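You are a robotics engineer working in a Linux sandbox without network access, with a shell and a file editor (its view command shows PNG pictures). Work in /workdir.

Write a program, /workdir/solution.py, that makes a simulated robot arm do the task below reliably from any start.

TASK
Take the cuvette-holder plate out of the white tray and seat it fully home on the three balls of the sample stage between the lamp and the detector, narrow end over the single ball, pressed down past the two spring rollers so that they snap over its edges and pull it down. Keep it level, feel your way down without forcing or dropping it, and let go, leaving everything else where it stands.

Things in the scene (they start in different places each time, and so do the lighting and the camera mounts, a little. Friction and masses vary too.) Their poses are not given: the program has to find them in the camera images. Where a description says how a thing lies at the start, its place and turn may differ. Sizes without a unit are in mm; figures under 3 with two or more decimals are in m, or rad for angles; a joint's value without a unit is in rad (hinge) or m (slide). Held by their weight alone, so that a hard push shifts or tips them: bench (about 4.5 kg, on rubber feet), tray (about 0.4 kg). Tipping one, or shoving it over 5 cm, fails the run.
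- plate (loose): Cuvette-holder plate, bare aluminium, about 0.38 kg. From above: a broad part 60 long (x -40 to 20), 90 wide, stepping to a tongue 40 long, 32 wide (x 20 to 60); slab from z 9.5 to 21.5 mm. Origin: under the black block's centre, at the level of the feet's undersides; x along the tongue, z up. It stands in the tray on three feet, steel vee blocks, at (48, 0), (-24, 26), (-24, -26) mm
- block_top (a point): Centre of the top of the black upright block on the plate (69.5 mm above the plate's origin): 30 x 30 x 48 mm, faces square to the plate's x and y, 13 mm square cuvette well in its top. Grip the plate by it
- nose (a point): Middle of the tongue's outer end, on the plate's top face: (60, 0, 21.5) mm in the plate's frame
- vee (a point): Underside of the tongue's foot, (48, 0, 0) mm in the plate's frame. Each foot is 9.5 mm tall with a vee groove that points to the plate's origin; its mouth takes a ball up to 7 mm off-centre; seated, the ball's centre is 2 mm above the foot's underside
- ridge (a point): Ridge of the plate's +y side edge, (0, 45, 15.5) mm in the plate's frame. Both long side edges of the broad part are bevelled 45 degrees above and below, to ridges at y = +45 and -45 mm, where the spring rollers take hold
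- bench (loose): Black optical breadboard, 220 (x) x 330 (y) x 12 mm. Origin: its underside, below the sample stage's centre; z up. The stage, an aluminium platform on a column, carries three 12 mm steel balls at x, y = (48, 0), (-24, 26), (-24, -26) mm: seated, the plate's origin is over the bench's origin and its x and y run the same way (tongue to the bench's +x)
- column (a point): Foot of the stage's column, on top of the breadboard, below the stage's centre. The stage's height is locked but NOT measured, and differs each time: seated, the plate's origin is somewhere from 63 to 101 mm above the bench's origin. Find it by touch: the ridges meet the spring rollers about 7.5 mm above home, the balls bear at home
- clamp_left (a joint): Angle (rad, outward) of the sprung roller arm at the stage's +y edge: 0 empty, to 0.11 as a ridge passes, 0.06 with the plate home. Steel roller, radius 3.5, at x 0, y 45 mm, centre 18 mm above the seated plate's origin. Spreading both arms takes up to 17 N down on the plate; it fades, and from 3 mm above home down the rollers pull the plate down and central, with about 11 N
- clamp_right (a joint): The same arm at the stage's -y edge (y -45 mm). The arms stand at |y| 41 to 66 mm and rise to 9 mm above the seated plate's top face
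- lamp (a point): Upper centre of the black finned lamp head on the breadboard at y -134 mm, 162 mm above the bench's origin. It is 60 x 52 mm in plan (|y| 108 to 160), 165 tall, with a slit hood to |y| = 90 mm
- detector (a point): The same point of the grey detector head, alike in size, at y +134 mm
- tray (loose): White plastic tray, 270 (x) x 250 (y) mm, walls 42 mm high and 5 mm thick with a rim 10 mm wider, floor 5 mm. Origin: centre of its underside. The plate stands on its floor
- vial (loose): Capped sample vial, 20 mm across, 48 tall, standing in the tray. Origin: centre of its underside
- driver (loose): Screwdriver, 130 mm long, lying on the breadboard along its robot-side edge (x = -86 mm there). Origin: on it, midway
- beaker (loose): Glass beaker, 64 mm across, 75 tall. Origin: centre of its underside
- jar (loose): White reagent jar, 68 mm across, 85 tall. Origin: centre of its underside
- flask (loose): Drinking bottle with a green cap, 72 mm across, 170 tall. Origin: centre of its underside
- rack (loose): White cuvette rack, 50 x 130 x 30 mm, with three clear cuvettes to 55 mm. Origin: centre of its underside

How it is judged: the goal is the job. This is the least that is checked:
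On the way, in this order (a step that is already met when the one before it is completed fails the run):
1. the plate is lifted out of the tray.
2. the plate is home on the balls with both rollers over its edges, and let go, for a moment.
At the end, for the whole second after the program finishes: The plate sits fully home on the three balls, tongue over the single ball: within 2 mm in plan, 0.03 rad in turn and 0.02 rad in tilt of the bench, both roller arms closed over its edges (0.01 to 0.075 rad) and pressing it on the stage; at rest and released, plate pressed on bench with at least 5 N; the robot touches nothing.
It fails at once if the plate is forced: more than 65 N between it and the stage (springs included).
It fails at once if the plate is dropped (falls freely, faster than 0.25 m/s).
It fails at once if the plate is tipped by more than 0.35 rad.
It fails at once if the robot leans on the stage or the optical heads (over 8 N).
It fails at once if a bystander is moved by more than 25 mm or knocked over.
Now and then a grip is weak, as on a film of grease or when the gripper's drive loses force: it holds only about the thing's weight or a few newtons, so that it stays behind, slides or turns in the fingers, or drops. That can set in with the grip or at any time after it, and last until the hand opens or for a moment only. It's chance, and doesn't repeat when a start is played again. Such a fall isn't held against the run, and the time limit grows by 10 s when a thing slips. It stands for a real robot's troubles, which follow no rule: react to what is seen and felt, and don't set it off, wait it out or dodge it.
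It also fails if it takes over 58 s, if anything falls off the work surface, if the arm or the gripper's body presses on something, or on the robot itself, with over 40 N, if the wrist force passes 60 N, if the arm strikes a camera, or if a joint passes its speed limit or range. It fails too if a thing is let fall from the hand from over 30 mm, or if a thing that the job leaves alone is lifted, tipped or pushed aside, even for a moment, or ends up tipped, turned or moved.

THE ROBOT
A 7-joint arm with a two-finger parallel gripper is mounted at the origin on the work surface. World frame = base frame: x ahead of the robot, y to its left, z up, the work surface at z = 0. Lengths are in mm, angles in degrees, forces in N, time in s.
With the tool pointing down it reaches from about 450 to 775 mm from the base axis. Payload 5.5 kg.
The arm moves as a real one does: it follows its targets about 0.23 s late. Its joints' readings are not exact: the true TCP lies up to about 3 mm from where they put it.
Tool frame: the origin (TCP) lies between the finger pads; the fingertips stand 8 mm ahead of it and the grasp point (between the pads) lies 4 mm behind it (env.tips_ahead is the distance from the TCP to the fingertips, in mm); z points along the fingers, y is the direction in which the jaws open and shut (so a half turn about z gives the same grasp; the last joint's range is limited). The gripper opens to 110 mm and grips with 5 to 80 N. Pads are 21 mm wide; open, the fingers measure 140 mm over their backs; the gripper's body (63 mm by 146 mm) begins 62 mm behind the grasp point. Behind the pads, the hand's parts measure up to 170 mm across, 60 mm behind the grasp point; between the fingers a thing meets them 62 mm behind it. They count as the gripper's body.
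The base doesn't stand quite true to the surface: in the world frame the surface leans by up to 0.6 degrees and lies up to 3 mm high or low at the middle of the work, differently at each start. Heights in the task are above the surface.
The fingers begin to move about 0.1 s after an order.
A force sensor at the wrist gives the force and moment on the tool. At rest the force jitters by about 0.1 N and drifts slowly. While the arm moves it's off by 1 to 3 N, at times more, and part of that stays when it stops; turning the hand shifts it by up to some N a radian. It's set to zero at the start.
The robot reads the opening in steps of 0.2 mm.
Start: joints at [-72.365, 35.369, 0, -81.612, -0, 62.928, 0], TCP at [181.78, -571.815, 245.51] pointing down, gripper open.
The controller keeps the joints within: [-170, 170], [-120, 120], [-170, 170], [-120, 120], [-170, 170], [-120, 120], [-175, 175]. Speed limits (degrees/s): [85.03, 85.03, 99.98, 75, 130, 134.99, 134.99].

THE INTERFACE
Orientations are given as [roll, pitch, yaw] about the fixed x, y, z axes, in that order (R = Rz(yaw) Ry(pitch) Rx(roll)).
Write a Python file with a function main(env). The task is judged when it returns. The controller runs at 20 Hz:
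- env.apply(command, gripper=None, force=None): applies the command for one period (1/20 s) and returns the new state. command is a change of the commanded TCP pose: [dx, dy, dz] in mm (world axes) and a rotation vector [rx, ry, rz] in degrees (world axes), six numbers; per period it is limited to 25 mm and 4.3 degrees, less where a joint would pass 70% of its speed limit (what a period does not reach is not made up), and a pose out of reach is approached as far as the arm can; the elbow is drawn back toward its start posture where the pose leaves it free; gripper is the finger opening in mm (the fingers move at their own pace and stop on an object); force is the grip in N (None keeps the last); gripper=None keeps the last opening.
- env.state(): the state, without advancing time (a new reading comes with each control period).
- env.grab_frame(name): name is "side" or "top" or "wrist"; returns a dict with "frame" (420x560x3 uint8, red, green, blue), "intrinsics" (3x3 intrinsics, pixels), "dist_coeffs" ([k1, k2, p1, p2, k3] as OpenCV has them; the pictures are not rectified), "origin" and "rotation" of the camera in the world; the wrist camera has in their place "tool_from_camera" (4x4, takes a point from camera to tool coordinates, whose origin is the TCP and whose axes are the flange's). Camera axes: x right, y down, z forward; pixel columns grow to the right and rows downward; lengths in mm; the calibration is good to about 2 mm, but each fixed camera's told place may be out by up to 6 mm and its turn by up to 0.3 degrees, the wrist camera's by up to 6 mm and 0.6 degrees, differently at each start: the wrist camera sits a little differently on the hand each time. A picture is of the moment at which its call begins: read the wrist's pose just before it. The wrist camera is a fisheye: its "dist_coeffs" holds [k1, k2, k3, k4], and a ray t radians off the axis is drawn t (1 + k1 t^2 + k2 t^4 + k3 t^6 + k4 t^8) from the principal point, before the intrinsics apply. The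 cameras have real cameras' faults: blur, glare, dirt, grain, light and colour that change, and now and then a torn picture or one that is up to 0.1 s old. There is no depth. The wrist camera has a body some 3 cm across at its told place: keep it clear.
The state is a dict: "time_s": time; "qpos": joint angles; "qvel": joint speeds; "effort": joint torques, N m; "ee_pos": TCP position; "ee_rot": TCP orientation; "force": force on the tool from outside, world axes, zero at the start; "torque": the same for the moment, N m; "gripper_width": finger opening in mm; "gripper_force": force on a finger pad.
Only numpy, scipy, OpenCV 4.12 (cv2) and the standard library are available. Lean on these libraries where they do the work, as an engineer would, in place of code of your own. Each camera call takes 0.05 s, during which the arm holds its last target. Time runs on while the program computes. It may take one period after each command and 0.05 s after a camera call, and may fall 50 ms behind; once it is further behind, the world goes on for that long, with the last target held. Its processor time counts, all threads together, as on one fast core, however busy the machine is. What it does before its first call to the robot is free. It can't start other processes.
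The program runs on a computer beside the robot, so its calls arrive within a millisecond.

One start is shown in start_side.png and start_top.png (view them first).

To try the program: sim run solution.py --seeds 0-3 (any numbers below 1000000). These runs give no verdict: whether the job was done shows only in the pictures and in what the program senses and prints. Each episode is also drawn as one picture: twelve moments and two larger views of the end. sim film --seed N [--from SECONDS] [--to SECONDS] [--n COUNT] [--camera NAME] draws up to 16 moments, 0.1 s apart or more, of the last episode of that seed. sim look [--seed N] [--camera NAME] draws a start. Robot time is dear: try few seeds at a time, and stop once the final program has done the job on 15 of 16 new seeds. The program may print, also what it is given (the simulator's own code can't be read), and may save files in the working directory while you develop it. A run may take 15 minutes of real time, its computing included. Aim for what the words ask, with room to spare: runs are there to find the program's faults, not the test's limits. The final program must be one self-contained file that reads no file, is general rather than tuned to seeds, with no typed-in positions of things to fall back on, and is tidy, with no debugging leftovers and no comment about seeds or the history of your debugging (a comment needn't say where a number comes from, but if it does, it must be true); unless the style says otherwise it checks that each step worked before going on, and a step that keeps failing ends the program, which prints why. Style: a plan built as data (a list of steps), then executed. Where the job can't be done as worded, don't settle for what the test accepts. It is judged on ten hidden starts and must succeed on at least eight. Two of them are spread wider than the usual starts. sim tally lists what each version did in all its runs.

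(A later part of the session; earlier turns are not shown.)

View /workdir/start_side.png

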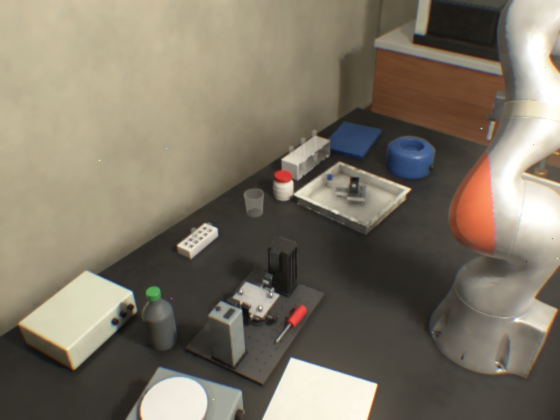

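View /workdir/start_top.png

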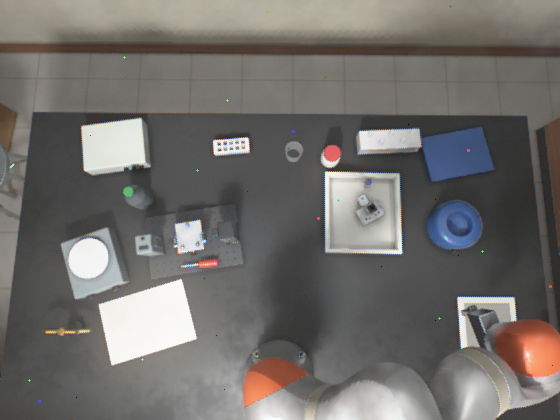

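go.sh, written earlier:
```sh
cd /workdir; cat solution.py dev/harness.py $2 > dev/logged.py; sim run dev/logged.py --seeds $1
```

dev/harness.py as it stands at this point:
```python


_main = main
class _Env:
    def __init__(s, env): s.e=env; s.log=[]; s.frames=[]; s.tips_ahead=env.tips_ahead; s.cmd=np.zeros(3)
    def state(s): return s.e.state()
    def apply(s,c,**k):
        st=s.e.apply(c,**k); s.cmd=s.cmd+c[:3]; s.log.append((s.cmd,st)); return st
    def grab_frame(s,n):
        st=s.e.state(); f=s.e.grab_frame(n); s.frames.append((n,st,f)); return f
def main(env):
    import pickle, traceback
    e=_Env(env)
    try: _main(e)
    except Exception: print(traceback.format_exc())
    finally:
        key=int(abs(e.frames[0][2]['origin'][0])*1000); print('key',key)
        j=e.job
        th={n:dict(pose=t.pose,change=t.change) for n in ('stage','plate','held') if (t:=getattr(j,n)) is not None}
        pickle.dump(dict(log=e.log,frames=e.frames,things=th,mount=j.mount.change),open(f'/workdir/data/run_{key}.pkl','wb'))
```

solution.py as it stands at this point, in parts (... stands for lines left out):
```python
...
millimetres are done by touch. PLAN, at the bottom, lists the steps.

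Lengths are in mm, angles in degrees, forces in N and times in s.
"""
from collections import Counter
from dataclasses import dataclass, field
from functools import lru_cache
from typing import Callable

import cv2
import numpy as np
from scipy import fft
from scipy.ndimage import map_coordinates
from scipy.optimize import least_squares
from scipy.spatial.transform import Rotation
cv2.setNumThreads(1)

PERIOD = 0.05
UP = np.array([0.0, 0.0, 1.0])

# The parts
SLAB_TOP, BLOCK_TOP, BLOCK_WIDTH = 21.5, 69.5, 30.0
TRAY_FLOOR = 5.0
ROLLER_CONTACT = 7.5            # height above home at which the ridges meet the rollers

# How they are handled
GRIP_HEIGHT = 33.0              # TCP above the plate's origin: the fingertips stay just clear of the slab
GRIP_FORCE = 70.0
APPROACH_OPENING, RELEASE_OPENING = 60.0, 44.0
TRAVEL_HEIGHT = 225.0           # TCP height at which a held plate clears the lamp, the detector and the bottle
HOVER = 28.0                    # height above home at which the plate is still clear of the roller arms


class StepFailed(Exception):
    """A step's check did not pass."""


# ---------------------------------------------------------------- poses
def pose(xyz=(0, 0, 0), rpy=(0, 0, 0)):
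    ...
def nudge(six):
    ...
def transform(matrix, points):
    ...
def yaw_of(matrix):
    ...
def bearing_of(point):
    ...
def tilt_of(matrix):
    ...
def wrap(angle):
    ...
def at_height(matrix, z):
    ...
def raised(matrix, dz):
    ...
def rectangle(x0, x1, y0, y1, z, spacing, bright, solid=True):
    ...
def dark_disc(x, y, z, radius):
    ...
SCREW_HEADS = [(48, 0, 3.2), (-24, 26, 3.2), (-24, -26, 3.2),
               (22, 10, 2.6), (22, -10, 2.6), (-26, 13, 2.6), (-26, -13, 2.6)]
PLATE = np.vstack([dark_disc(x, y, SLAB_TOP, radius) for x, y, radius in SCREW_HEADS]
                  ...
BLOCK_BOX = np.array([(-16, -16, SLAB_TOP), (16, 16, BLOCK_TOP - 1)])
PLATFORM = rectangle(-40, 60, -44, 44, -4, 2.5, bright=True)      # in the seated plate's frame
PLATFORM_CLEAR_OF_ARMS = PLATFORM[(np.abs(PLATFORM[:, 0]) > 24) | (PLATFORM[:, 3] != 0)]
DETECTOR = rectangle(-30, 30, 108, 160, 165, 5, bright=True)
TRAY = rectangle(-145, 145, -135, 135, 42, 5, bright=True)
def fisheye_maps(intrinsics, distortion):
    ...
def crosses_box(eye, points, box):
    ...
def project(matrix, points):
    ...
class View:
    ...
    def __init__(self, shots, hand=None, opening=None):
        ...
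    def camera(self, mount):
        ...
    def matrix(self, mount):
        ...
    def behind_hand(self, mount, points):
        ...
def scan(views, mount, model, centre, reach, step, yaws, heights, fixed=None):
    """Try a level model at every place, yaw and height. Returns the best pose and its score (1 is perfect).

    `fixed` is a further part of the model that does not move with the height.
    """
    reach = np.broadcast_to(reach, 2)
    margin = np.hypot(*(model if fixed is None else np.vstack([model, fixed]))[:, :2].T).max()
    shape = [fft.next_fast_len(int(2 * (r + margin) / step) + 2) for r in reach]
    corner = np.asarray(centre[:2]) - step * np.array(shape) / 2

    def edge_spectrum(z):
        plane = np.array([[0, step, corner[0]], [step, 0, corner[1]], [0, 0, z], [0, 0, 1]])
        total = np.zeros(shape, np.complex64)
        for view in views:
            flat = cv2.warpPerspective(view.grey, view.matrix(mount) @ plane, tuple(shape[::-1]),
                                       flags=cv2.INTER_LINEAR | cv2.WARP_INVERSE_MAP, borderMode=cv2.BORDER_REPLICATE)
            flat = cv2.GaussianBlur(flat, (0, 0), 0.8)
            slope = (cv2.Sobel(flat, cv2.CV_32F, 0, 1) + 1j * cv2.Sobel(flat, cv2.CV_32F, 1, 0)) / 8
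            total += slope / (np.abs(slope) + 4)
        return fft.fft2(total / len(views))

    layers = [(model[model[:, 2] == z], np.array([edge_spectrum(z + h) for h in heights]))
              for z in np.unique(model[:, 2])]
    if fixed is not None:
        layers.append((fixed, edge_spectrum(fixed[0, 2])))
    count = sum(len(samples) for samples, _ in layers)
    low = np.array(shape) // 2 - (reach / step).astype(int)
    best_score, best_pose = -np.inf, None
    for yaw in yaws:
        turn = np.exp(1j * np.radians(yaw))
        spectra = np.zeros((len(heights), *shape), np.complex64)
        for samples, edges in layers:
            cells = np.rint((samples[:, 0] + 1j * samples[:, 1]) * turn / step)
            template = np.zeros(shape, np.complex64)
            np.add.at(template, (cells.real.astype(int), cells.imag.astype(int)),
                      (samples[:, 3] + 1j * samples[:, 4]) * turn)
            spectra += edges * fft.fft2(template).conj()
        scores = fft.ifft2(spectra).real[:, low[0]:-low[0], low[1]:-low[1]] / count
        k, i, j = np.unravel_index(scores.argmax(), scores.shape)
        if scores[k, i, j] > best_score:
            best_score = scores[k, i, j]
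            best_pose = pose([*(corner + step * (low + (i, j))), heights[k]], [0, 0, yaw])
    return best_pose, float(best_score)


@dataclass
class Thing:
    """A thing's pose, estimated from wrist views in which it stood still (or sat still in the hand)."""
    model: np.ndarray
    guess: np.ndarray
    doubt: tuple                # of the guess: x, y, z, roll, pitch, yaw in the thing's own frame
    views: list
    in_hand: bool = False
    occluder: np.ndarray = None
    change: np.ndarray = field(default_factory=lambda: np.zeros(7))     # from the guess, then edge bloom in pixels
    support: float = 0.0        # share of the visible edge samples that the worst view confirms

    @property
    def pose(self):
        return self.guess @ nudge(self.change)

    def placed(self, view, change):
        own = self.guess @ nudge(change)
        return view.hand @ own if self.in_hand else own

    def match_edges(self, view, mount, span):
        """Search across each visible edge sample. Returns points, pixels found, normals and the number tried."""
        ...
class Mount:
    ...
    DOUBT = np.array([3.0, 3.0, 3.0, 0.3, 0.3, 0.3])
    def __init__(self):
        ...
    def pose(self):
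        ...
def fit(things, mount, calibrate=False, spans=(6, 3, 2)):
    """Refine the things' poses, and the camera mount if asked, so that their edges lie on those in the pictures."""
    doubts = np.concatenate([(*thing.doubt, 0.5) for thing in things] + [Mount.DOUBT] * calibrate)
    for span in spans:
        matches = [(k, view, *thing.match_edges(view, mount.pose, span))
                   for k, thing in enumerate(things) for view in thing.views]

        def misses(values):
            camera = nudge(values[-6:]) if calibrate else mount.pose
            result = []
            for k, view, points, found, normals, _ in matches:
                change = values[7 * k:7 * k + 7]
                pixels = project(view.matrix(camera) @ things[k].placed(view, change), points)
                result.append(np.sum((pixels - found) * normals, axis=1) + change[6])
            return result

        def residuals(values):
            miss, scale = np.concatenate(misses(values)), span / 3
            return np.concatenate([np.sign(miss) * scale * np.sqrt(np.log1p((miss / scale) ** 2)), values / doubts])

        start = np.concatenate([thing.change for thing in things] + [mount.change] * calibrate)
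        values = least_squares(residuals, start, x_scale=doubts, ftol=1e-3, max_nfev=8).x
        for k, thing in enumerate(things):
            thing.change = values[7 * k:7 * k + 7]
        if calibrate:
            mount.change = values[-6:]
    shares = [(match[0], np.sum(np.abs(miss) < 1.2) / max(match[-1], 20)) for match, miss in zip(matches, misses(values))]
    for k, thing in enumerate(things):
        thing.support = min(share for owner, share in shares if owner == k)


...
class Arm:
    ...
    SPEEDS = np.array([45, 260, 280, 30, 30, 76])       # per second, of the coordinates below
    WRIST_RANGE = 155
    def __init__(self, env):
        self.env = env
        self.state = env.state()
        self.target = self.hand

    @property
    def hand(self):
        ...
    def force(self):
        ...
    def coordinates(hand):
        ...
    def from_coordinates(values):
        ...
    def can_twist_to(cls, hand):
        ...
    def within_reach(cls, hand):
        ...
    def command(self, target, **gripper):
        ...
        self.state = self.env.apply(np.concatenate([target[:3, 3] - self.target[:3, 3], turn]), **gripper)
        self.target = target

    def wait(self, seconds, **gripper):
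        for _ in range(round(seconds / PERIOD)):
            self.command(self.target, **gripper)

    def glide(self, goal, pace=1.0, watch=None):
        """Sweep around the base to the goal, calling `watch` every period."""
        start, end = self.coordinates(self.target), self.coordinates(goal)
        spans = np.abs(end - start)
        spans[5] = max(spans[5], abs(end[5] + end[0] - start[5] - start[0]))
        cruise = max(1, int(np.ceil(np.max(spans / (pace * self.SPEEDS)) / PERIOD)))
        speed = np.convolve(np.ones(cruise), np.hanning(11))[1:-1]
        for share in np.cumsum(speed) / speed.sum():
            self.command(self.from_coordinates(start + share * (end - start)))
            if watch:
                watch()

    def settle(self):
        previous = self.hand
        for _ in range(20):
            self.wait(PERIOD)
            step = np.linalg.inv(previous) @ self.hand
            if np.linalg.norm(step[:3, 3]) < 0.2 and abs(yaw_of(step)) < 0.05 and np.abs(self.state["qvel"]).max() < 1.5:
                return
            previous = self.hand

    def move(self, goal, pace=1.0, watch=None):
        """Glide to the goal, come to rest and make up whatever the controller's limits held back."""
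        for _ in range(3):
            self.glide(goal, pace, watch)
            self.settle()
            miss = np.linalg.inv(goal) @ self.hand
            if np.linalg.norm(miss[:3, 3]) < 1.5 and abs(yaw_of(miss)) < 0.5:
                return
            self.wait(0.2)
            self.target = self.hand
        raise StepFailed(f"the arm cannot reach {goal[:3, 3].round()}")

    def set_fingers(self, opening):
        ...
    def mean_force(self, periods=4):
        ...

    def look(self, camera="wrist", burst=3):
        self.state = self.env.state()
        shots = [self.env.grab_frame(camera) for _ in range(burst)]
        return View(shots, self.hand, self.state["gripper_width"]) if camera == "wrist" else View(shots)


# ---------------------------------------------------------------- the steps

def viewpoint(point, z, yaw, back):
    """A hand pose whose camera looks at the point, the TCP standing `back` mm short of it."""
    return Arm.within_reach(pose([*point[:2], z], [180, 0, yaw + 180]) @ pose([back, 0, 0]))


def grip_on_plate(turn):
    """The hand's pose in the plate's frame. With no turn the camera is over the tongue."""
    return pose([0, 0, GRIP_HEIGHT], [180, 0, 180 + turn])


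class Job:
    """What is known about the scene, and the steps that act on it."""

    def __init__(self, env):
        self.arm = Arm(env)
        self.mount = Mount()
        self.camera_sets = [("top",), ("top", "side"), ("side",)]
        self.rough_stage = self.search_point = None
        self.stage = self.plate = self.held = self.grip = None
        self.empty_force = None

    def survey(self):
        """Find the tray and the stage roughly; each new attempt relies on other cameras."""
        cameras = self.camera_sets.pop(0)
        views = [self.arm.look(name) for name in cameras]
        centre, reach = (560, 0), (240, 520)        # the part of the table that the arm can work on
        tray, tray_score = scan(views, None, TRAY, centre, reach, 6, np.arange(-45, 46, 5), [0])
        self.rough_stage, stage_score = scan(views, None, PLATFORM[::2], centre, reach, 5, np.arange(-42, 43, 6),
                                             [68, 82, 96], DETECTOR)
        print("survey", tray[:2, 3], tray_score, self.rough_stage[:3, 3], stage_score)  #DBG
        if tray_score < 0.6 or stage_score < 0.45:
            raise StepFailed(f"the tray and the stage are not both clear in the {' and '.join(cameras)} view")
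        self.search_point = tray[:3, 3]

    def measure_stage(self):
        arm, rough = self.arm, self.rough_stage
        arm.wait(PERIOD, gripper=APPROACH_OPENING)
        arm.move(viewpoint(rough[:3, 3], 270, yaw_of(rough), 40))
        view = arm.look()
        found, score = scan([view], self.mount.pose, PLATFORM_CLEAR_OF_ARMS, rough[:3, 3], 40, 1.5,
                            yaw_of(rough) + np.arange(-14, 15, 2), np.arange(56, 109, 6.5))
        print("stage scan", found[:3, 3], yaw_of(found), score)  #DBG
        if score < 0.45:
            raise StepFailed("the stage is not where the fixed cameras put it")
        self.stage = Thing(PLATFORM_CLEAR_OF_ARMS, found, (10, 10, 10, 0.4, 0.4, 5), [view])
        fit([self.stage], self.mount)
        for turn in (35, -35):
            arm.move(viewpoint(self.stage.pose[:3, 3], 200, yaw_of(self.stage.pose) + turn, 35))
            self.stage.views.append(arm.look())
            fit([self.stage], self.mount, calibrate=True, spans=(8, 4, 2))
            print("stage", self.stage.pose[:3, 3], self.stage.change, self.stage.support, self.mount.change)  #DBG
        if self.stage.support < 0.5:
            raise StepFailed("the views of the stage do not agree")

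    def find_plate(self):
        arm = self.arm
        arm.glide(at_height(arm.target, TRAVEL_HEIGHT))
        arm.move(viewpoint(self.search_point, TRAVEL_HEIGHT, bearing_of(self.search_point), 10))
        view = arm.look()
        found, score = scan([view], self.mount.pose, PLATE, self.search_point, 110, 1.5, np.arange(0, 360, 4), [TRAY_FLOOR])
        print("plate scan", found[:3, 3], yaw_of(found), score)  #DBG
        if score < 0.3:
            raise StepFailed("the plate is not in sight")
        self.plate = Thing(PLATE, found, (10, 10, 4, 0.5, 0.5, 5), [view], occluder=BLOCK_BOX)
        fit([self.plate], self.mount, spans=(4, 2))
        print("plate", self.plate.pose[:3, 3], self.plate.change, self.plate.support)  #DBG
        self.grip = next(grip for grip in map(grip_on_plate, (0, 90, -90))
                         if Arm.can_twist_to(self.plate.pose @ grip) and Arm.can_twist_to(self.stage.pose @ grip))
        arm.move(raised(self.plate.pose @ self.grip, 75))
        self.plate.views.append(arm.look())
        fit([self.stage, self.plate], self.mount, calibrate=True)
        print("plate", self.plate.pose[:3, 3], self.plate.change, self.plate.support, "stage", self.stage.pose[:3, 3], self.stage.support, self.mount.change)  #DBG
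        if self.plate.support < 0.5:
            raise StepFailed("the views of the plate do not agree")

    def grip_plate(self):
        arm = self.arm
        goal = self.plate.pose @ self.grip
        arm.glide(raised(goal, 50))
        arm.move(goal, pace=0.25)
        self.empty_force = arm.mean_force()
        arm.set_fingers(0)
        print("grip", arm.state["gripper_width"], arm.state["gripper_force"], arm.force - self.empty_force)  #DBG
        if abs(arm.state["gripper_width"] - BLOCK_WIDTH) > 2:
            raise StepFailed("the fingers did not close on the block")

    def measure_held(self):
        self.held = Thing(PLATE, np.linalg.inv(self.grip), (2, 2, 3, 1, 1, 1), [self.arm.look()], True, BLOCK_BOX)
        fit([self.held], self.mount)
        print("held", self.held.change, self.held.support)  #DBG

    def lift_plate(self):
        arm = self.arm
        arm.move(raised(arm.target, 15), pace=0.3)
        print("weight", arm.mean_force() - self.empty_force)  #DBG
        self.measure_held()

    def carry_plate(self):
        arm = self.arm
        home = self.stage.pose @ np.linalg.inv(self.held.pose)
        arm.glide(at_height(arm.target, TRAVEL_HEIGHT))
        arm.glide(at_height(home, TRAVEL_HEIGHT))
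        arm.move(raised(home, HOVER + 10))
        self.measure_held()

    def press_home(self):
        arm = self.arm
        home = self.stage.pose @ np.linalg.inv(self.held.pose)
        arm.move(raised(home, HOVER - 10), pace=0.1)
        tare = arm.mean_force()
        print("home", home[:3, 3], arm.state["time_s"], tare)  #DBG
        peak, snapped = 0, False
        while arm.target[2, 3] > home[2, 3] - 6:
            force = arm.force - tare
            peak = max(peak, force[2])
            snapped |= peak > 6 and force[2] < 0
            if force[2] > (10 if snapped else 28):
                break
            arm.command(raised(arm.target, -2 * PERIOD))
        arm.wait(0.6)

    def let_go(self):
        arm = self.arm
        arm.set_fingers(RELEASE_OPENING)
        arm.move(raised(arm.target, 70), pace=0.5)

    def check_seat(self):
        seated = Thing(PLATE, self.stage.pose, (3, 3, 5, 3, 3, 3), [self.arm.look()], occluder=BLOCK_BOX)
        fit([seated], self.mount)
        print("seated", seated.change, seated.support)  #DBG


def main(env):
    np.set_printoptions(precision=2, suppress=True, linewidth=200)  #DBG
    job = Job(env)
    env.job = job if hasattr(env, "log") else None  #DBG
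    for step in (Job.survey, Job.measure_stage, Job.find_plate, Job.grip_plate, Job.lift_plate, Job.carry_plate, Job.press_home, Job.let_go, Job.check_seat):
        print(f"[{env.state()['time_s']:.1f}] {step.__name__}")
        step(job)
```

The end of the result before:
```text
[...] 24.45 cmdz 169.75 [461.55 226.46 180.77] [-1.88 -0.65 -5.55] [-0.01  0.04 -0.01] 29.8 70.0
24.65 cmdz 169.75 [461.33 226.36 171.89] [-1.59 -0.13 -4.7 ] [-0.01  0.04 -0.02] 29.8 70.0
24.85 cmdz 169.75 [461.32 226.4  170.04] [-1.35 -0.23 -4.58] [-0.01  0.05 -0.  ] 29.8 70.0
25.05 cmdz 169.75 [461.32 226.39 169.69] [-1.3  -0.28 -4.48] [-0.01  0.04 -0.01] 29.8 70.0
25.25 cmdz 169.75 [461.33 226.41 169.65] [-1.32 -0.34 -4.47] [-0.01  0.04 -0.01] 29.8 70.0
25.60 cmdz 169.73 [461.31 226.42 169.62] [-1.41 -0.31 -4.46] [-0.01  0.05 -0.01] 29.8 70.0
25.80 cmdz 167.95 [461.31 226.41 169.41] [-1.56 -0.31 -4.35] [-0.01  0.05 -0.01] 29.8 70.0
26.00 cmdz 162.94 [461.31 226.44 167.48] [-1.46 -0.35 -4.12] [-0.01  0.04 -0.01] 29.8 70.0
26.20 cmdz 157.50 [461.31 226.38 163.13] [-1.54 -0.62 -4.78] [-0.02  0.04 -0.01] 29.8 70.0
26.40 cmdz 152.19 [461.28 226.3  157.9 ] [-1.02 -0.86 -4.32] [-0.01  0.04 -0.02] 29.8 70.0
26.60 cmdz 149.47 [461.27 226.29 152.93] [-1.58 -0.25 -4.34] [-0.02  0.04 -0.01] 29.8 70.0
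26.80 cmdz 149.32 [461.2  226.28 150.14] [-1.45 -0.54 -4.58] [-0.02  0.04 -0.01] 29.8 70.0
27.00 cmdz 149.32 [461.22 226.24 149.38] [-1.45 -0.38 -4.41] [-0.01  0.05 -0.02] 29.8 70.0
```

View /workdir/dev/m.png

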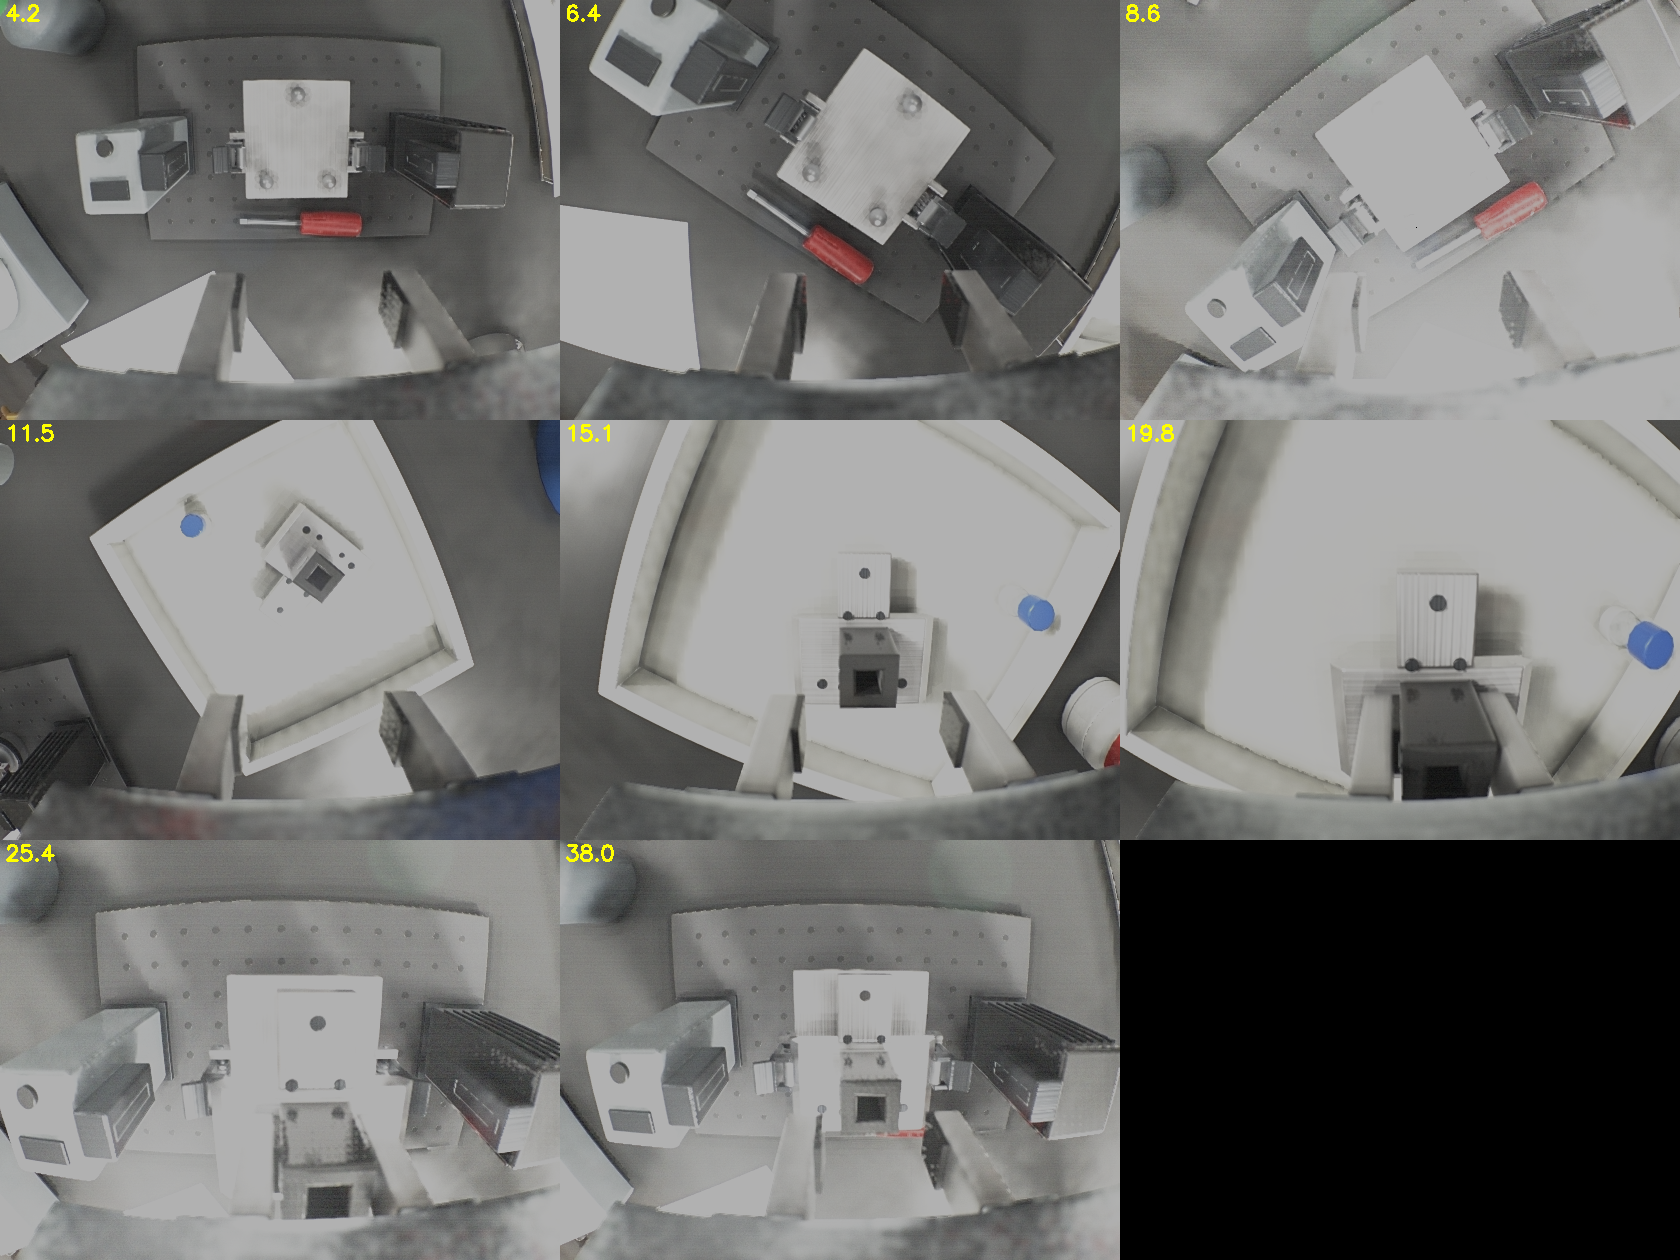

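```bash
cd /workdir; python3 - <<'E'
s=open('solution.py').read()

# ---- vision additions
s=s.replace('''@dataclass
class Thing:''','''def best_match(view, mount, model, poses):
    """The index of the world pose, among many, at which the model's edges best match the picture."""
    grey = cv2.GaussianBlur(view.grey, (0, 0), 1.5)
    slope = (cv2.Sobel(grey, cv2.CV_32F, 1, 0) + 1j * cv2.Sobel(grey, cv2.CV_32F, 0, 1)) / 8
    slope = np.pad(slope / (np.abs(slope) + 3), 1)
    matrices = (view.matrix(mount) @ poses).astype(np.float32)

    def pixels(points):
        rays = matrices[:, :, :3] @ points.T.astype(np.float32) + matrices[:, :, 3:]
        return (rays[:, 0] + 1j * rays[:, 1]) / rays[:, 2]

    spots = pixels(model[:, :3])
    brighter = pixels(model[:, :3] + model[:, 3:6]) - spots
    rows = np.clip(spots.imag + 1.5, 0, slope.shape[0] - 1).astype(int)
    columns = np.clip(spots.real + 1.5, 0, slope.shape[1] - 1).astype(int)
    return np.argmax(np.sum((slope[rows, columns] * brighter.conj()).real / np.abs(brighter), axis=1))


def pose_grid(pivot, xs=(0,), ys=(0,), zs=(0,), rolls=(0,), pitches=(0,)):
    """Every combination of the shifts with the tilts about the pivot."""
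    values = np.array(list(product(xs, ys, zs, rolls, pitches, [0])), float)
    poses = np.tile(np.eye(4), (len(values), 1, 1))
    poses[:, :3, :3] = Rotation.from_rotvec(values[:, 3:], degrees=True).as_matrix()
    poses[:, :3, 3] = values[:, :3] + pivot - poses[:, :3, :3] @ pivot
    return poses


@dataclass
class Thing:''')
s=s.replace("from typing import Callable","from itertools import product\nfrom typing import Callable")
s=s.replace("    support: float = 0.0        # share of the visible edge samples that the worst view confirms\n",
"    support: list = field(default_factory=list)     # for each view, the share of visible edge samples it confirms\n")
s=s.replace('''    def placed(self, view, change):''','''    def keep_clear_views(self):
        """Forget the views that do not bear the pose out, and return how many are left."""
        self.views = [view for view, share in zip(self.views, self.support) if share >= CLEAR]
        return len(self.views)

    def placed(self, view, change):''')
s=s.replace("thing.support = min(share for owner, share in shares if owner == k)","thing.support = [share for owner, share in shares if owner == k]")
s=s.replace('''HOVER = 28.0                    # height above home at which the plate is still clear of the roller arms
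''','''HOVER = 24.0                    # height above home at which the plate is still clear of the roller arms
SEAT_FORCE = 8.0                # push from the stage at which the plate counts as borne by the balls
JAM_FORCE = 28.0                # more than the rollers can resist with
CLEAR = 0.45                    # share of a thing's edges that a picture must show to be believed
''')
s=s.replace('''TRAY_FLOOR = 5.0
''','''TRAY_FLOOR, BOARD_TOP = 5.0, 12.0
HEAD_BOX = np.array([(-30, 90, 0), (30, 160, 165)])     # the detector with its hood; the lamp mirrors it
''')

a=s.index('    def glide(self'); b=s.index('    def settle(self')
s=s[:a]+'''    def glide(self, goal, pace=1.0, watch=None):
        """Sweep around the base to the goal, calling `watch` every period. Stops if the hand bumps into something."""
        start, end = self.coordinates(self.target), self.coordinates(goal)
        spans = np.abs(end - start)
        spans[5] = max(spans[5], abs(end[5] + end[0] - start[5] - start[0]))
        if spans.max() < 0.01:
            return
        cruise = int(np.ceil(np.max(spans / (pace * self.SPEEDS)) / PERIOD))
        speed = np.convolve(np.ones(cruise), np.hanning(11))[1:-1]
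        limit = max(JAM_FORCE, np.linalg.norm(self.force) + 10)
        for share in np.cumsum(speed) / speed.sum():
            self.command(self.from_coordinates(start + share * (end - start)))
            if np.linalg.norm(self.force) > limit:
                self.command(self.hand)
                raise StepFailed("the hand bumped into something")
            if watch:
                watch()

'''+s[b:]

a=s.index('# ---------------------------------------------------------------- the steps')
s=s[:a]+'''# ---------------------------------------------------------------- the steps

def viewpoint(point, z, yaw, back):
    """A hand pose whose camera looks at the point, the TCP standing `back` mm short of it."""
    return Arm.within_reach(pose([*point[:2], z], [180, 0, yaw + 180]) @ pose([back, 0, 0]))


def grip_on_plate(turn):
    """The hand's pose in the plate's frame. With no turn the camera is over the tongue."""
    return pose([0, 0, GRIP_HEIGHT], [180, 0, 180 + turn])


# In the tool frame: the underside of the gripper's body, the fingertips and the camera's body.
HAND_OUTLINE = np.array([*product((-32, 0, 32), range(-85, 86, 17), [-64]),
                         *product((-11, 11), (-45, 45), [8]),
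                         *product((-95, -60), (-5, 30), [-110])], float)
# In the plate's frame: how it may have slid and turned between the pads, or come to lean after a fall.
SLIPS = {"y": pose_grid((0, 0, 37), xs=range(-8, 9, 2), zs=range(-40, 5, 2), pitches=range(-18, 19, 3)),
         "x": pose_grid((0, 0, 37), ys=range(-8, 9, 2), zs=range(-40, 5, 2), rolls=range(-18, 19, 3))}
LEANS = np.concatenate([pose_grid((0, 0, z), xs=(-2, 0, 2), ys=(-2, 0, 2), rolls=range(-21, 22, 3),
                                  pitches=range(-21, 22, 3)) for z in (SLAB_TOP, BLOCK_TOP)])


class Job:
    """What is known about the scene, and the steps that act on it."""

    def __init__(self, env):
        self.arm = Arm(env)
        self.mount = Mount()
        self.camera_sets = cycle([("top",), ("top", "side"), ("side",)])
        self.rough_stage = None
        self.search_point = None    # where to look for the plate
        self.disturbed = False      # whether the plate may have left its place on the tray's floor
        self.stage = None           # its pose is that of the seated plate
        self.plate = None           # where it last stood
        self.grip = None            # the hand in the plate's frame, as planned
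        self.held = None            # the plate in the tool frame, as last seen
        self.empty_force = None

    # Finding things

    def survey(self):
        """Find the tray and the stage roughly. Each new attempt relies on other cameras."""
        cameras = next(self.camera_sets)
        views = [self.arm.look(name) for name in cameras]
        centre, reach = (560, 0), (240, 520)        # the part of the table that the arm can work on
        tray, tray_score = scan(views, None, TRAY, centre, reach, 6, np.arange(-45, 46, 5), [0])
        self.rough_stage, stage_score = scan(views, None, PLATFORM[::2], centre, reach, 5, np.arange(-42, 43, 6),
                                             [68, 82, 96], DETECTOR)
        print("survey", tray[:2, 3], round(tray_score, 2), self.rough_stage[:3, 3], round(stage_score, 2))  #DBG
        if tray_score < 0.6 or stage_score < 0.5:
            raise StepFailed(f"the tray and the stage are not both clear in the {' and '.join(cameras)} view")
        self.search_point = tray[:3, 3]

    def leave_view(self):
        """Swing back to where the arm started, out of the fixed cameras' way."""
        self.arm.glide(at_height(self.arm.target, self.arm.start[2, 3]))
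        self.arm.move(self.arm.start)

    def measure_stage(self):
        """Look at the stage from several sides until three views agree."""
        arm, rough = self.arm, self.rough_stage
        arm.wait(PERIOD, gripper=APPROACH_OPENING)
        self.stage = None
        for turn, z in ((-30, 265), (0, 200), (35, 200), (60, 240), (-60, 240)):
            known = rough if self.stage is None else self.stage.pose
            arm.move(viewpoint(known[:3, 3], z, yaw_of(known) + turn, 35))
            view = arm.look()
            if self.stage is None:
                found, score = scan([view], self.mount.pose, PLATFORM_CLEAR_OF_ARMS, rough[:3, 3], 40, 1.5,
                                    yaw_of(rough) + np.arange(-14, 15, 2), np.arange(56, 109, 6.5))
                print("stage scan", found[:3, 3], round(yaw_of(found)), round(score, 2))  #DBG
                if score < 0.45:
                    continue
                self.stage = Thing(PLATFORM_CLEAR_OF_ARMS, found, (10, 10, 10, 0.4, 0.4, 5), [])
            self.stage.views.append(view)
            fit([self.stage], self.mount, calibrate=True, spans=(9, 4, 2))
            print("stage", self.stage.pose[:3, 3], self.stage.change[3:], np.array(self.stage.support), self.mount.change)  #DBG
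            clear_views = self.stage.keep_clear_views()
            if clear_views == 0:
                self.stage = None
            if clear_views == 3:
                return
        if self.stage is None or len(self.stage.views) < 2:
            raise StepFailed("the wrist camera gets no clear view of the stage")

    def spot_plate(self):
        """Search around the search point from above, from other sides if need be."""
        arm, point = self.arm, self.search_point
        heights = [TRAY_FLOOR]
        if self.disturbed:
            heights += [BOARD_TOP + 10, self.stage.pose[2, 3] + ROLLER_CONTACT / 2]
        arm.glide(at_height(arm.target, max(arm.target[2, 3], TRAVEL_HEIGHT - 25)))
        twist = np.clip(Arm.coordinates(arm.target)[5], -90, 90) if self.disturbed else 0
        for turn, z in ((0, TRAVEL_HEIGHT), (60, 280), (-60, 280)):
            arm.move(viewpoint(point, z, bearing_of(point) + twist + turn, 15))
            view = arm.look()
            found, score = scan([view], self.mount.pose, PLATE, point, z / 2, 1.5, np.arange(0, 360, 4), heights)
            doubt = (10, 10, 4, 0.5, 0.5, 5)
            if self.disturbed:
                found = found @ LEANS[best_match(view, self.mount.pose, PLATE, found @ LEANS)]
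                doubt = (10, 10, 15, 5, 5, 5)
            self.plate = Thing(PLATE, found, doubt, [view], occluder=BLOCK_BOX)
            fit([self.plate], self.mount, spans=(4, 2))
            print("plate scan", round(score, 2), self.plate.pose[:3, 3], round(yaw_of(found)), round(tilt_of(self.plate.pose), 1), np.array(self.plate.support))  #DBG
            if score > 0.25 and self.plate.keep_clear_views():
                return
        raise StepFailed("the plate is not in sight, or not upright")

    def choose_grip(self):
        """Take the first grip that the wrist can turn to at both ends and that keeps the hand off the heads."""
        to_bench = np.linalg.inv(at_height(self.stage.pose, 0))
        for grip in map(grip_on_plate, (0, 90, -90, 180)):
            hand = self.plate.pose @ grip
            outline = transform(to_bench @ hand, HAND_OUTLINE)
            outline[:, 1] = np.abs(outline[:, 1])
            hits_head = np.all((outline > HEAD_BOX[0] - 5) & (outline < HEAD_BOX[1] + 5), axis=1).any()
            if Arm.can_twist_to(hand) and Arm.can_twist_to(self.stage.pose @ grip) and not hits_head:
                return grip
        raise StepFailed("the hand cannot get at the plate where it lies")

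    def find_plate(self):
        """Spot the plate, choose a grip and measure the plate again from just above that grip."""
        arm = self.arm
        self.spot_plate()
        self.grip = self.choose_grip()
        above = self.plate.pose @ pose([0, 0, 75]) @ self.grip
        if self.disturbed:
            arm.glide(at_height(above, max(above[2, 3], TRAVEL_HEIGHT - 25)))
        arm.move(above)
        self.plate.views.append(arm.look())
        fit([self.plate], self.mount, spans=(9, 4))
        fit([self.stage, self.plate], self.mount, calibrate=True, spans=(4, 2))
        print("plate", self.plate.pose[:3, 3], self.plate.change[3:], np.array(self.plate.support), "stage", self.stage.pose[:3, 3], np.array(self.stage.support), self.mount.change, round(yaw_of(self.grip)))  #DBG
        if self.plate.support[-1] < CLEAR:
            raise StepFailed("the close view of the plate does not agree with the first")

    # Holding the plate

    def fingers_on_block(self):
        return abs(self.arm.state["gripper_width"] - BLOCK_WIDTH) < 2.5

    def watch_fingers(self):
        if not self.fingers_on_block():
            self.search_point = self.arm.hand[:3, 3]
            raise StepFailed("the plate has left the fingers")

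    def look_at_held(self, burst):
        """Measure the plate in the hand. Returns how far the block has moved since it was last seen, in mm."""
        planned = np.linalg.inv(self.grip)
        jaws = "y" if abs(planned[1, 1]) > 0.5 else "x"
        doubt = (2, 0.5, 3, 0.3, 2, 0.3) if jaws == "y" else (0.5, 2, 3, 2, 0.3, 0.3)
        for _ in range(3):
            view = self.arm.look(burst=burst)
            self.watch_fingers()
            held = Thing(PLATE, self.held, doubt, [view], True, BLOCK_BOX)
            fit([held], self.mount, spans=(4, 2))
            if held.support[0] < 0.7:
                slips = planned @ SLIPS[jaws]
                slipped = Thing(PLATE, slips[best_match(view, self.mount.pose, PLATE, view.hand @ slips)],
                                doubt, [view], True, BLOCK_BOX)
                fit([slipped], self.mount, spans=(4, 2))
                held = slipped if slipped.support[0] > held.support[0] + 0.1 else held
            print("held", (self.grip @ held.pose)[:3, 3], Rotation.from_matrix((self.grip @ held.pose)[:3, :3]).as_rotvec(degrees=True), np.array(held.support), round(self.arm.state["gripper_force"]))  #DBG
            if held.keep_clear_views():
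                ends = np.array([(0, 0, 0), (0, 0, BLOCK_TOP)])
                moved = np.linalg.norm(transform(held.pose, ends) - transform(self.held, ends), axis=1).max()
                self.held = held.pose
                return moved
        raise StepFailed("the plate cannot be made out in the hand")

    def check_firm_hold(self):
        if self.look_at_held(burst=1) > 4 or self.arm.state["gripper_force"] < GRIP_FORCE / 2:
            raise StepFailed("the plate is slipping in the fingers")

    def grip_plate(self):
        arm = self.arm
        arm.glide(self.plate.pose @ pose([0, 0, 10]) @ self.grip, pace=0.4)
        arm.move(self.plate.pose @ self.grip, pace=0.15)
        self.empty_force = arm.mean_force(2)
        self.held = np.linalg.inv(self.grip)
        self.search_point, self.disturbed = self.plate.pose[:3, 3], True
        arm.set_fingers(0)
        if not self.fingers_on_block() or arm.state["gripper_force"] < GRIP_FORCE / 2:
            raise StepFailed("the fingers did not close firmly on the block")
        self.look_at_held(burst=3)

    def lift_plate(self):
        """Lift a little to see that the plate comes along, then up to travel height."""
        arm = self.arm
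        arm.glide(raised(arm.target, 15), pace=0.3, watch=self.watch_fingers)
        arm.wait(0.2)
        weight = (self.empty_force - arm.mean_force(3))[2]
        print("weight", round(weight, 2))  #DBG
        self.check_firm_hold()
        if weight < 1.5:
            raise StepFailed("the plate's weight is not on the hand")
        arm.glide(at_height(arm.target, TRAVEL_HEIGHT), watch=self.watch_fingers)
        self.check_firm_hold()

    def hand_at_home(self):
        return self.stage.pose @ np.linalg.inv(self.held)

    def carry_plate(self):
        self.arm.glide(at_height(self.stage.pose @ self.grip, TRAVEL_HEIGHT), watch=self.watch_fingers)
        self.search_point = self.stage.pose[:3, 3]
        self.look_at_held(burst=1)

    def line_up(self):
        """Hover level over the balls, allowing for how the plate sits in the hand."""
        for _ in range(3):
            self.arm.move(raised(self.hand_at_home(), HOVER), pace=0.6, watch=self.watch_fingers)
            if self.look_at_held(burst=3) < 2.5:
                return
        raise StepFailed("the plate keeps moving in the fingers")

    def press_home(self):
        """Go down by touch: over the rollers' hump of force, through their pull, until the balls bear.

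        The hand gives way to sideways forces, so that the rollers and the vees centre the plate. If the
        block slides in the fingers, the fingertips come down on the slab and push on that instead.
        """
        arm, home = self.arm, self.hand_at_home()
        tare = arm.mean_force()
        arm.glide(at_height(home, arm.target[2, 3]))
        slack = (self.held @ (0, 0, SLAB_TOP, 1))[2] - arm.env.tips_ahead
        print("home", home[:3, 3], arm.state["time_s"], round(slack, 1))  #DBG
        peak, contact, snapped, borne = 0.0, None, False, 0
        deadline = arm.state["time_s"] + 20
        while borne < 5:
            self.watch_fingers()
            force, height = arm.force - tare, arm.hand[2, 3] - home[2, 3]
            if contact is None and force[2] > 2.5:
                contact = height
            peak = max(peak, force[2])
            snapped |= peak > 6 and force[2] < 0.3 * peak and contact - height > 3
            if force[2] > JAM_FORCE or np.hypot(*force[:2]) > 20:
                raise StepFailed(f"the plate jams {height:.0f} mm above where home was expected")
            if height < -slack - 8 or arm.state["time_s"] > deadline:
                raise StepFailed("the rollers and the balls were not felt")
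            if snapped:
                speed = np.clip(0.15 * (SEAT_FORCE + 1 - force[2]), -2, 2.5)
                borne = borne + 1 if force[2] > SEAT_FORCE - 1 else 0
            elif contact is None and height > ROLLER_CONTACT + 7:
                speed = 8.0
            else:
                speed = np.clip(0.3 * (JAM_FORCE + 2 - force[2]), 0, 4.0)
            sideways = 0.1 * (force[:2] - np.clip(force[:2], -1.5, 1.5))
            arm.command(pose(PERIOD * np.append(sideways, -speed)) @ arm.target)
        print("pressed", round(contact, 1), round(height, 1), round(peak, 1), force, arm.target[:2, 3] - home[:2, 3])  #DBG
        if contact - height < ROLLER_CONTACT - 2.5:
            raise StepFailed("the plate stopped short of home")

    def let_go(self):
        arm = self.arm
        arm.set_fingers(RELEASE_OPENING)
        if arm.state["gripper_width"] < RELEASE_OPENING - 3:
            raise StepFailed("the fingers did not open")
        arm.move(raised(arm.target, 75), pace=0.6)

    def check_seat(self):
        """See that the released plate lies level and square on the stage."""
        arm = self.arm
        arm.wait(PERIOD, gripper=APPROACH_OPENING)
        for turn in (0, 30):
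            if turn:
                arm.move(at_height(arm.target, TRAVEL_HEIGHT) @ pose(rpy=[0, 0, turn]))
            seated = Thing(PLATE, self.stage.pose, (3, 3, 5, 3, 3, 3), [arm.look()], occluder=BLOCK_BOX)
            fit([seated], self.mount)
            print("seated", seated.change, np.array(seated.support))  #DBG
            if seated.keep_clear_views() and np.all(np.abs(seated.change[:6]) < (3, 3, 4.5, 2, 2, 2)):
                return
        raise StepFailed("the plate does not look seated")

    # Getting back to a safe state after a failed step

    def open_and_rise(self):
        self.arm.set_fingers(APPROACH_OPENING)
        self.arm.glide(raised(self.arm.target, max(0, min(60, TRAVEL_HEIGHT - self.arm.target[2, 3]))))

    def put_back(self):
        """If the plate is still in the hand, stand it where it was picked up. Then open the hand."""
        arm = self.arm
        if self.fingers_on_block():
            standing = self.plate.pose @ np.linalg.inv(self.held)
            if np.linalg.norm(standing[:2, 3] - arm.target[:2, 3]) > 25:
                arm.glide(at_height(arm.target, TRAVEL_HEIGHT))
                arm.glide(at_height(standing, TRAVEL_HEIGHT))
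            arm.move(at_height(standing, min(arm.target[2, 3], standing[2, 3] + 8)), pace=0.7)
            tare = arm.mean_force(2)
            while arm.force[2] - tare[2] < 3 and arm.target[2, 3] > standing[2, 3] - 6:
                arm.command(raised(arm.target, -5 * PERIOD))
            self.search_point = self.plate.pose[:3, 3]
        self.open_and_rise()

    def back_off(self):
        """Take the plate up off the stage again."""
        self.arm.command(self.arm.hand)
        self.arm.glide(raised(self.hand_at_home(), HOVER), pace=0.2)


# ---------------------------------------------------------------- the plan

@dataclass(frozen=True)
class Step:
    name: str
    run: Callable               # does the step and raises StepFailed unless its check passes
    back_to: str                # the step to go on from after a failure ...
    recover: Callable = None    # ... once this has been done
    tries: int = 3


PLAN = [
    Step("survey", Job.survey, back_to="survey", tries=6),
    Step("measure stage", Job.measure_stage, back_to="survey", recover=Job.leave_view, tries=2),
    Step("find plate", Job.find_plate, back_to="find plate"),
    Step("grip", Job.grip_plate, back_to="find plate", recover=Job.open_and_rise),
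    Step("lift", Job.lift_plate, back_to="find plate", recover=Job.put_back, tries=4),
    Step("carry", Job.carry_plate, back_to="find plate", recover=Job.put_back),
    Step("line up", Job.line_up, back_to="find plate", recover=Job.put_back),
    Step("press home", Job.press_home, back_to="line up", recover=Job.back_off),
    Step("let go", Job.let_go, back_to="let go"),
    Step("check seat", Job.check_seat, back_to="find plate", tries=2),
]


def execute(plan, job):
    """Run the steps in order. Returns whether all of them passed."""
    names, failures, index = [step.name for step in plan], Counter(), 0
    while index < len(plan):
        step = plan[index]
        print(f"{job.arm.state['time_s']:5.1f} s  {step.name}")
        try:
            step.run(job)
            index += 1
        except StepFailed as reason:
            failures[step.name] += 1
            print(f"{job.arm.state['time_s']:5.1f} s  {step.name} failed: {reason}")
            try:
                if step.recover:
                    step.recover(job)
            except StepFailed as trouble:
                print(f"Giving up: could not recover because {trouble}.")
                return False
            if failures[step.name] == step.tries:
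                print(f"Giving up: '{step.name}' failed {step.tries} times, last because {reason}.")
                return False
            index = names.index(step.back_to)
    return True


def main(env):
    np.set_printoptions(precision=2, suppress=True, linewidth=200)  #DBG
    job = Job(env)
    env.job = job  #DBG
    if execute(PLAN, job):
        print("The plate is home on the stage and released.")
'''
s=s.replace("from itertools import product","from itertools import cycle, product")
s=s.replace("        self.target = self.hand\n\n    @property\n    def hand","        self.start = self.target = self.hand\n\n    @property\n    def hand")
open('solution.py','w').write(s)
h=open('dev/harness.py').read().replace("('stage','plate','held')","('stage','plate')")
open('dev/harness.py','w').write(h)
E
bash dev/go.sh 1-4
```

```text
seed 1: ran (32.31 s, 0.11 s of it while the program computed)
  peaks (forces smoothed over 0.04 s; joint_speed as a share of its limit): {'wrist_N': 9.53, 'joint_speed': 0.54}
  printed:
      0.0 s  survey
    survey [533. 174.] 0.87 [ 500.  -192.5   82. ] 0.8
      0.0 s  measure stage
    stage scan [ 504.5 -200.    75.5] 10 0.83
    stage [ 504.52 -199.79   77.51] [ 0.06 -0.12 -0.16 -0.2 ] [1.] [ 0.02 -0.06  0.17 -0.05  0.06  0.02]
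    stage [ 508.27 -204.79   79.86] [-0.09 -0.29 -0.14  0.2 ] [1. 1.] [ 2.67 -4.45 -1.03  0.03  0.24  0.06]
    stage [ 507.65 -204.69   79.41] [-0.26 -0.45 -0.15  0.09] [1.   1.   0.99] [ 2.02 -4.17 -0.98 -0.01  0.35  0.12]
      6.8 s  find plate
    plate scan 0.59 [495.56 197.13   4.05] -124 0.6 [1.]
    plate [495.47 196.47   3.74] [-0.32 -0.23  1.63  0.21] [1.   0.89] stage [ 507.76 -205.04   80.75] [1. 1. 1.] [ 2.47 -2.6  -1.19  0.24  0.4  -0.3 ] 180
     12.5 s  grip
    held [ 0.6  -0.09  1.94] [-0.06  0.36 -0.02] [0.87] 70
     15.8 s  lift
    weight 3.68
    held [ 0.63 -0.1   2.13] [-0.13  0.45 -0.03] [0.92] 70
    held [ 0.78 -0.06  2.39] [-0.16  0.45 -0.02] [0.95] 70
     18.0 s  carry
    held [ 0.64 -0.38  2.09] [-0.07  0.46  0.01] [0.84] 70
     20.8 s  line up
    held [ 0.48 -0.47  2.13] [-0.01  0.65  0.03] [0.89] 70
     22.8 s  press home
    home [ 506.55 -204.66  111.61] 23.6083 1.4
    pressed 12.2 3.3 13.4 [-2.17 -2.74  9.28] [-0.02 -0.41]
     29.1 s  let go
     30.8 s  check seat
    seated [-0.54 -1.03  1.27 -0.09  1.03 -0.13  0.28] [0.86]
    The plate is home on the stage and released.
    key 345177
seed 2: ran (42.35 s, 0.4 s of it while the program computed)
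  peaks (forces smoothed over 0.04 s; joint_speed as a share of its limit): {'wrist_N': 9.77, 'joint_speed': 0.47}
  printed:
      0.0 s  survey
    survey [ 629. -138.] 0.91 [440.  242.5  82. ] 0.82
      0.0 s  measure stage
    stage scan [428.  245.5  82. ] -10 0.83
    stage [428.36 246.1   82.07] [ 0.01  0.17 -0.2   0.22] [1.] [ 0.06 -0.01  0.    0.09 -0.03 -0.01]
    stage [434.26 244.13  81.95] [ 0.16  0.25 -0.3   0.29] [1. 1.] [-2.27 -3.85 -1.25  0.42  0.06  0.  ]
    stage [434.11 244.57  82.14] [ 0.32  0.26 -0.23  0.31] [1.   0.99 1.  ] [-3.22 -4.44 -1.42  0.24  0.16  0.03]
      8.0 s  find plate
    plate scan 0.57 [ 603.3  -146.99    1.16] -176 0.1 [0.98]
    plate [ 603.16 -147.19    1.5 ] [-0.24  0.23  1.38  0.16] [0.97 0.9 ] stage [434.16 244.35  83.97] [1.   0.99 1.  ] [-2.67 -2.99 -2.88  0.42  0.12 -0.19] -90
     12.6 s  grip
    held [-0.81 -0.35  0.86] [-0.52 -0.11  0.03] [0.95] 70
     15.7 s  lift
    weight 3.3
    held [ -0.71  -0.64 -13.73] [-1.34 -0.22  0.09] [0.84] 33
     16.8 s  lift failed: the plate is slipping in the fingers
     19.0 s  find plate
    plate scan 0.62 [ 603.15 -147.28    2.93] -176 0.5 [0.95]
    plate [ 603.34 -146.91    0.83] [-0.76  0.36  1.19  0.19] [0.92 0.94] stage [434.29 244.46  82.31] [1.   0.96 0.99] [-2.22 -4.16 -1.68  0.3  -0.   -0.18] -90
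     22.8 s  grip
    held [-0.71 -0.23  0.11] [-0.34 -0.09  0.04] [0.93] 70
     25.4 s  lift
    weight 4.73
    held [-0.77 -0.35  0.24] [-0.71 -0.09  0.07] [0.93] 70
    held [-0.82 -0.44  0.22] [-0.93 -0.08  0.12] [0.93] 70
     27.6 s  carry
    held [-0.61 -0.57  0.02] [-1.24  0.    0.05] [0.79] 70
     30.2 s  line up
    held [-0.5  -0.72 -0.07] [-1.26  0.06 -0.04] [0.82] 70
     32.2 s  press home
    home [434.87 244.12 115.38] 33.05 3.6
    pressed 10.1 1.3 12.4 [-2.64 -6.26  9.2 ] [-0.05 -1.26]
     39.1 s  let go
     40.9 s  check seat
    seated [ 0.03 -0.63  1.07  0.47 -0.79  0.14  0.3 ] [0.86]
    The plate is home on the stage and released.
    key 340858
seed 3: ran (28.02 s, 0.28 s of it while the program computed)
  peaks (forces smoothed over 0.04 s; joint_speed as a share of its limit): {'wrist_N': 12.07, 'joint_speed': 0.53}
  printed:
      0.0 s  survey
    survey [563. 174.] 0.9 [ 455.  -217.5   96. ] 0.78
      0.0 s  measure stage
    stage scan [ 462.5 -211.5   82. ] 2 0.88
    stage [ 462.73 -211.9    85.58] [ 0.02  0.11 -0.6   0.2 ] [1.] [-0.02 -0.07  0.32  0.06 -0.02 -0.01]
    stage [ 464.34 -213.27   83.77] [ 0.26  0.22 -0.68 -0.07] [1. 1.] [-0.52 -1.44 -0.3   0.18  0.13  0.05]
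    stage [ 463.56 -212.86   84.53] [ 0.44  0.21 -0.71  0.09] [1. 1. 1.] [-1.91 -1.14 -0.13  0.07  0.36  0.14]
      6.8 s  find plate
    plate scan 0.66 [571.97 181.34   4.37] 8 0.6 [0.99]
    plate [571.68 181.01   3.87] [-0.19 -0.41 -2.25  0.16] [0.97 0.89] stage [ 463.48 -212.87   85.27] [1. 1. 1.] [-2.23 -0.81 -0.77  0.08  0.41  0.23] 180
     10.9 s  grip
    held [-0.14  0.49  0.65] [-0.07  0.41  0.05] [1.] 70
     13.4 s  lift
    weight 4.28
    held [-0.16  0.52  0.77] [-0.08  0.6   0.02] [1.] 70
    held [-0.15  0.54  0.83] [-0.1   0.67 -0.  ] [1.] 70
     15.7 s  carry
    held [-0.19  0.54  0.8 ] [-0.11  0.68 -0.03] [1.] 70
     17.1 s  line up
    held [-0.3   0.53  0.69] [-0.12  0.81 -0.05] [1.] 70
     18.4 s  press home
    home [ 463.44 -213.7   117.58] 19.25 2.8
    pressed 11.5 3.0 13.7 [-3.9   1.48 10.58] [-0.1   0.08]
     24.6 s  let go
     26.4 s  check seat
    seated [-0.17  0.09  2.01 -0.41 -0.82 -0.07  0.05] [0.91]
    The plate is home on the stage and released.
    key 342260
seed 4: ran (35.03 s, 0.28 s of it while the program computed)
  peaks (forces smoothed over 0.04 s; joint_speed as a share of its limit): {'wrist_N': 54.77, 'joint_speed': 0.49}
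  printed:
      0.0 s  survey
    survey [ 509. -240.] 0.89 [480.  317.5  96. ] 0.82
      0.0 s  measure stage
    stage scan [480.  320.5  82. ] -10 0.87
    stage [480.54 320.    83.38] [-0.    0.21  0.05  0.24] [1.] [-0.01  0.02  0.14  0.1  -0.05 -0.02]
    stage [482.22 319.48  82.75] [0.02 0.47 0.06 0.2 ] [1. 1.] [-0.62 -0.5  -0.09  0.3  -0.04 -0.01]
    stage [480.95 319.25  82.83] [0.25 0.53 0.01 0.26] [1. 1. 1.] [-1.47  1.33  0.51  0.47  0.25  0.1 ]
      8.2 s  find plate
    plate scan 0.7 [ 543.41 -251.83    3.06] 140 0.3 [0.9]
    plate [ 543.04 -251.62    2.64] [-0.08  0.2  -1.85  0.14] [0.92 0.94] stage [480.77 319.3   84.69] [1. 1. 1.] [-1.43  1.89 -0.52  0.46  0.23  0.18] -90
     14.2 s  grip
    held [-0.36  0.3  -0.79] [-0.1   0.01  0.16] [0.98] 106
     17.5 s  lift
    weight 56.99
    held [-0.42  0.17 -0.97] [-0.29  0.05  0.25] [0.98] 89
    held [-0.49  0.04 -0.94] [-0.54  0.09  0.28] [1.] 89
     19.7 s  carry
    held [-0.23  0.03 -1.25] [-0.51  0.22  0.17] [0.86] 89
     23.0 s  line up
    held [-0.24 -0.   -1.22] [-0.5   0.33  0.08] [0.87] 89
     24.9 s  press home
    home [481.03 318.79 118.9 ] 25.7333 4.7
    pressed 9.8 1.3 13.2 [-0.53 -6.19  8.63] [-0.05 -0.86]
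     31.8 s  let go
     33.5 s  check seat
    seated [ 0.38 -0.74  0.44 -0.01 -0.6   0.1   0.34] [0.88]
    The plate is home on the stage and released.
    key 344005
seed 1 drawn, picture: /workdir/pics/film_27_1.png
seed 2 drawn, picture: /workdir/pics/film_27_2.png
seed 3 drawn, picture: /workdir/pics/film_27_3.png
seed 4 drawn, picture: /workdir/pics/film_27_4.png
4 run
```

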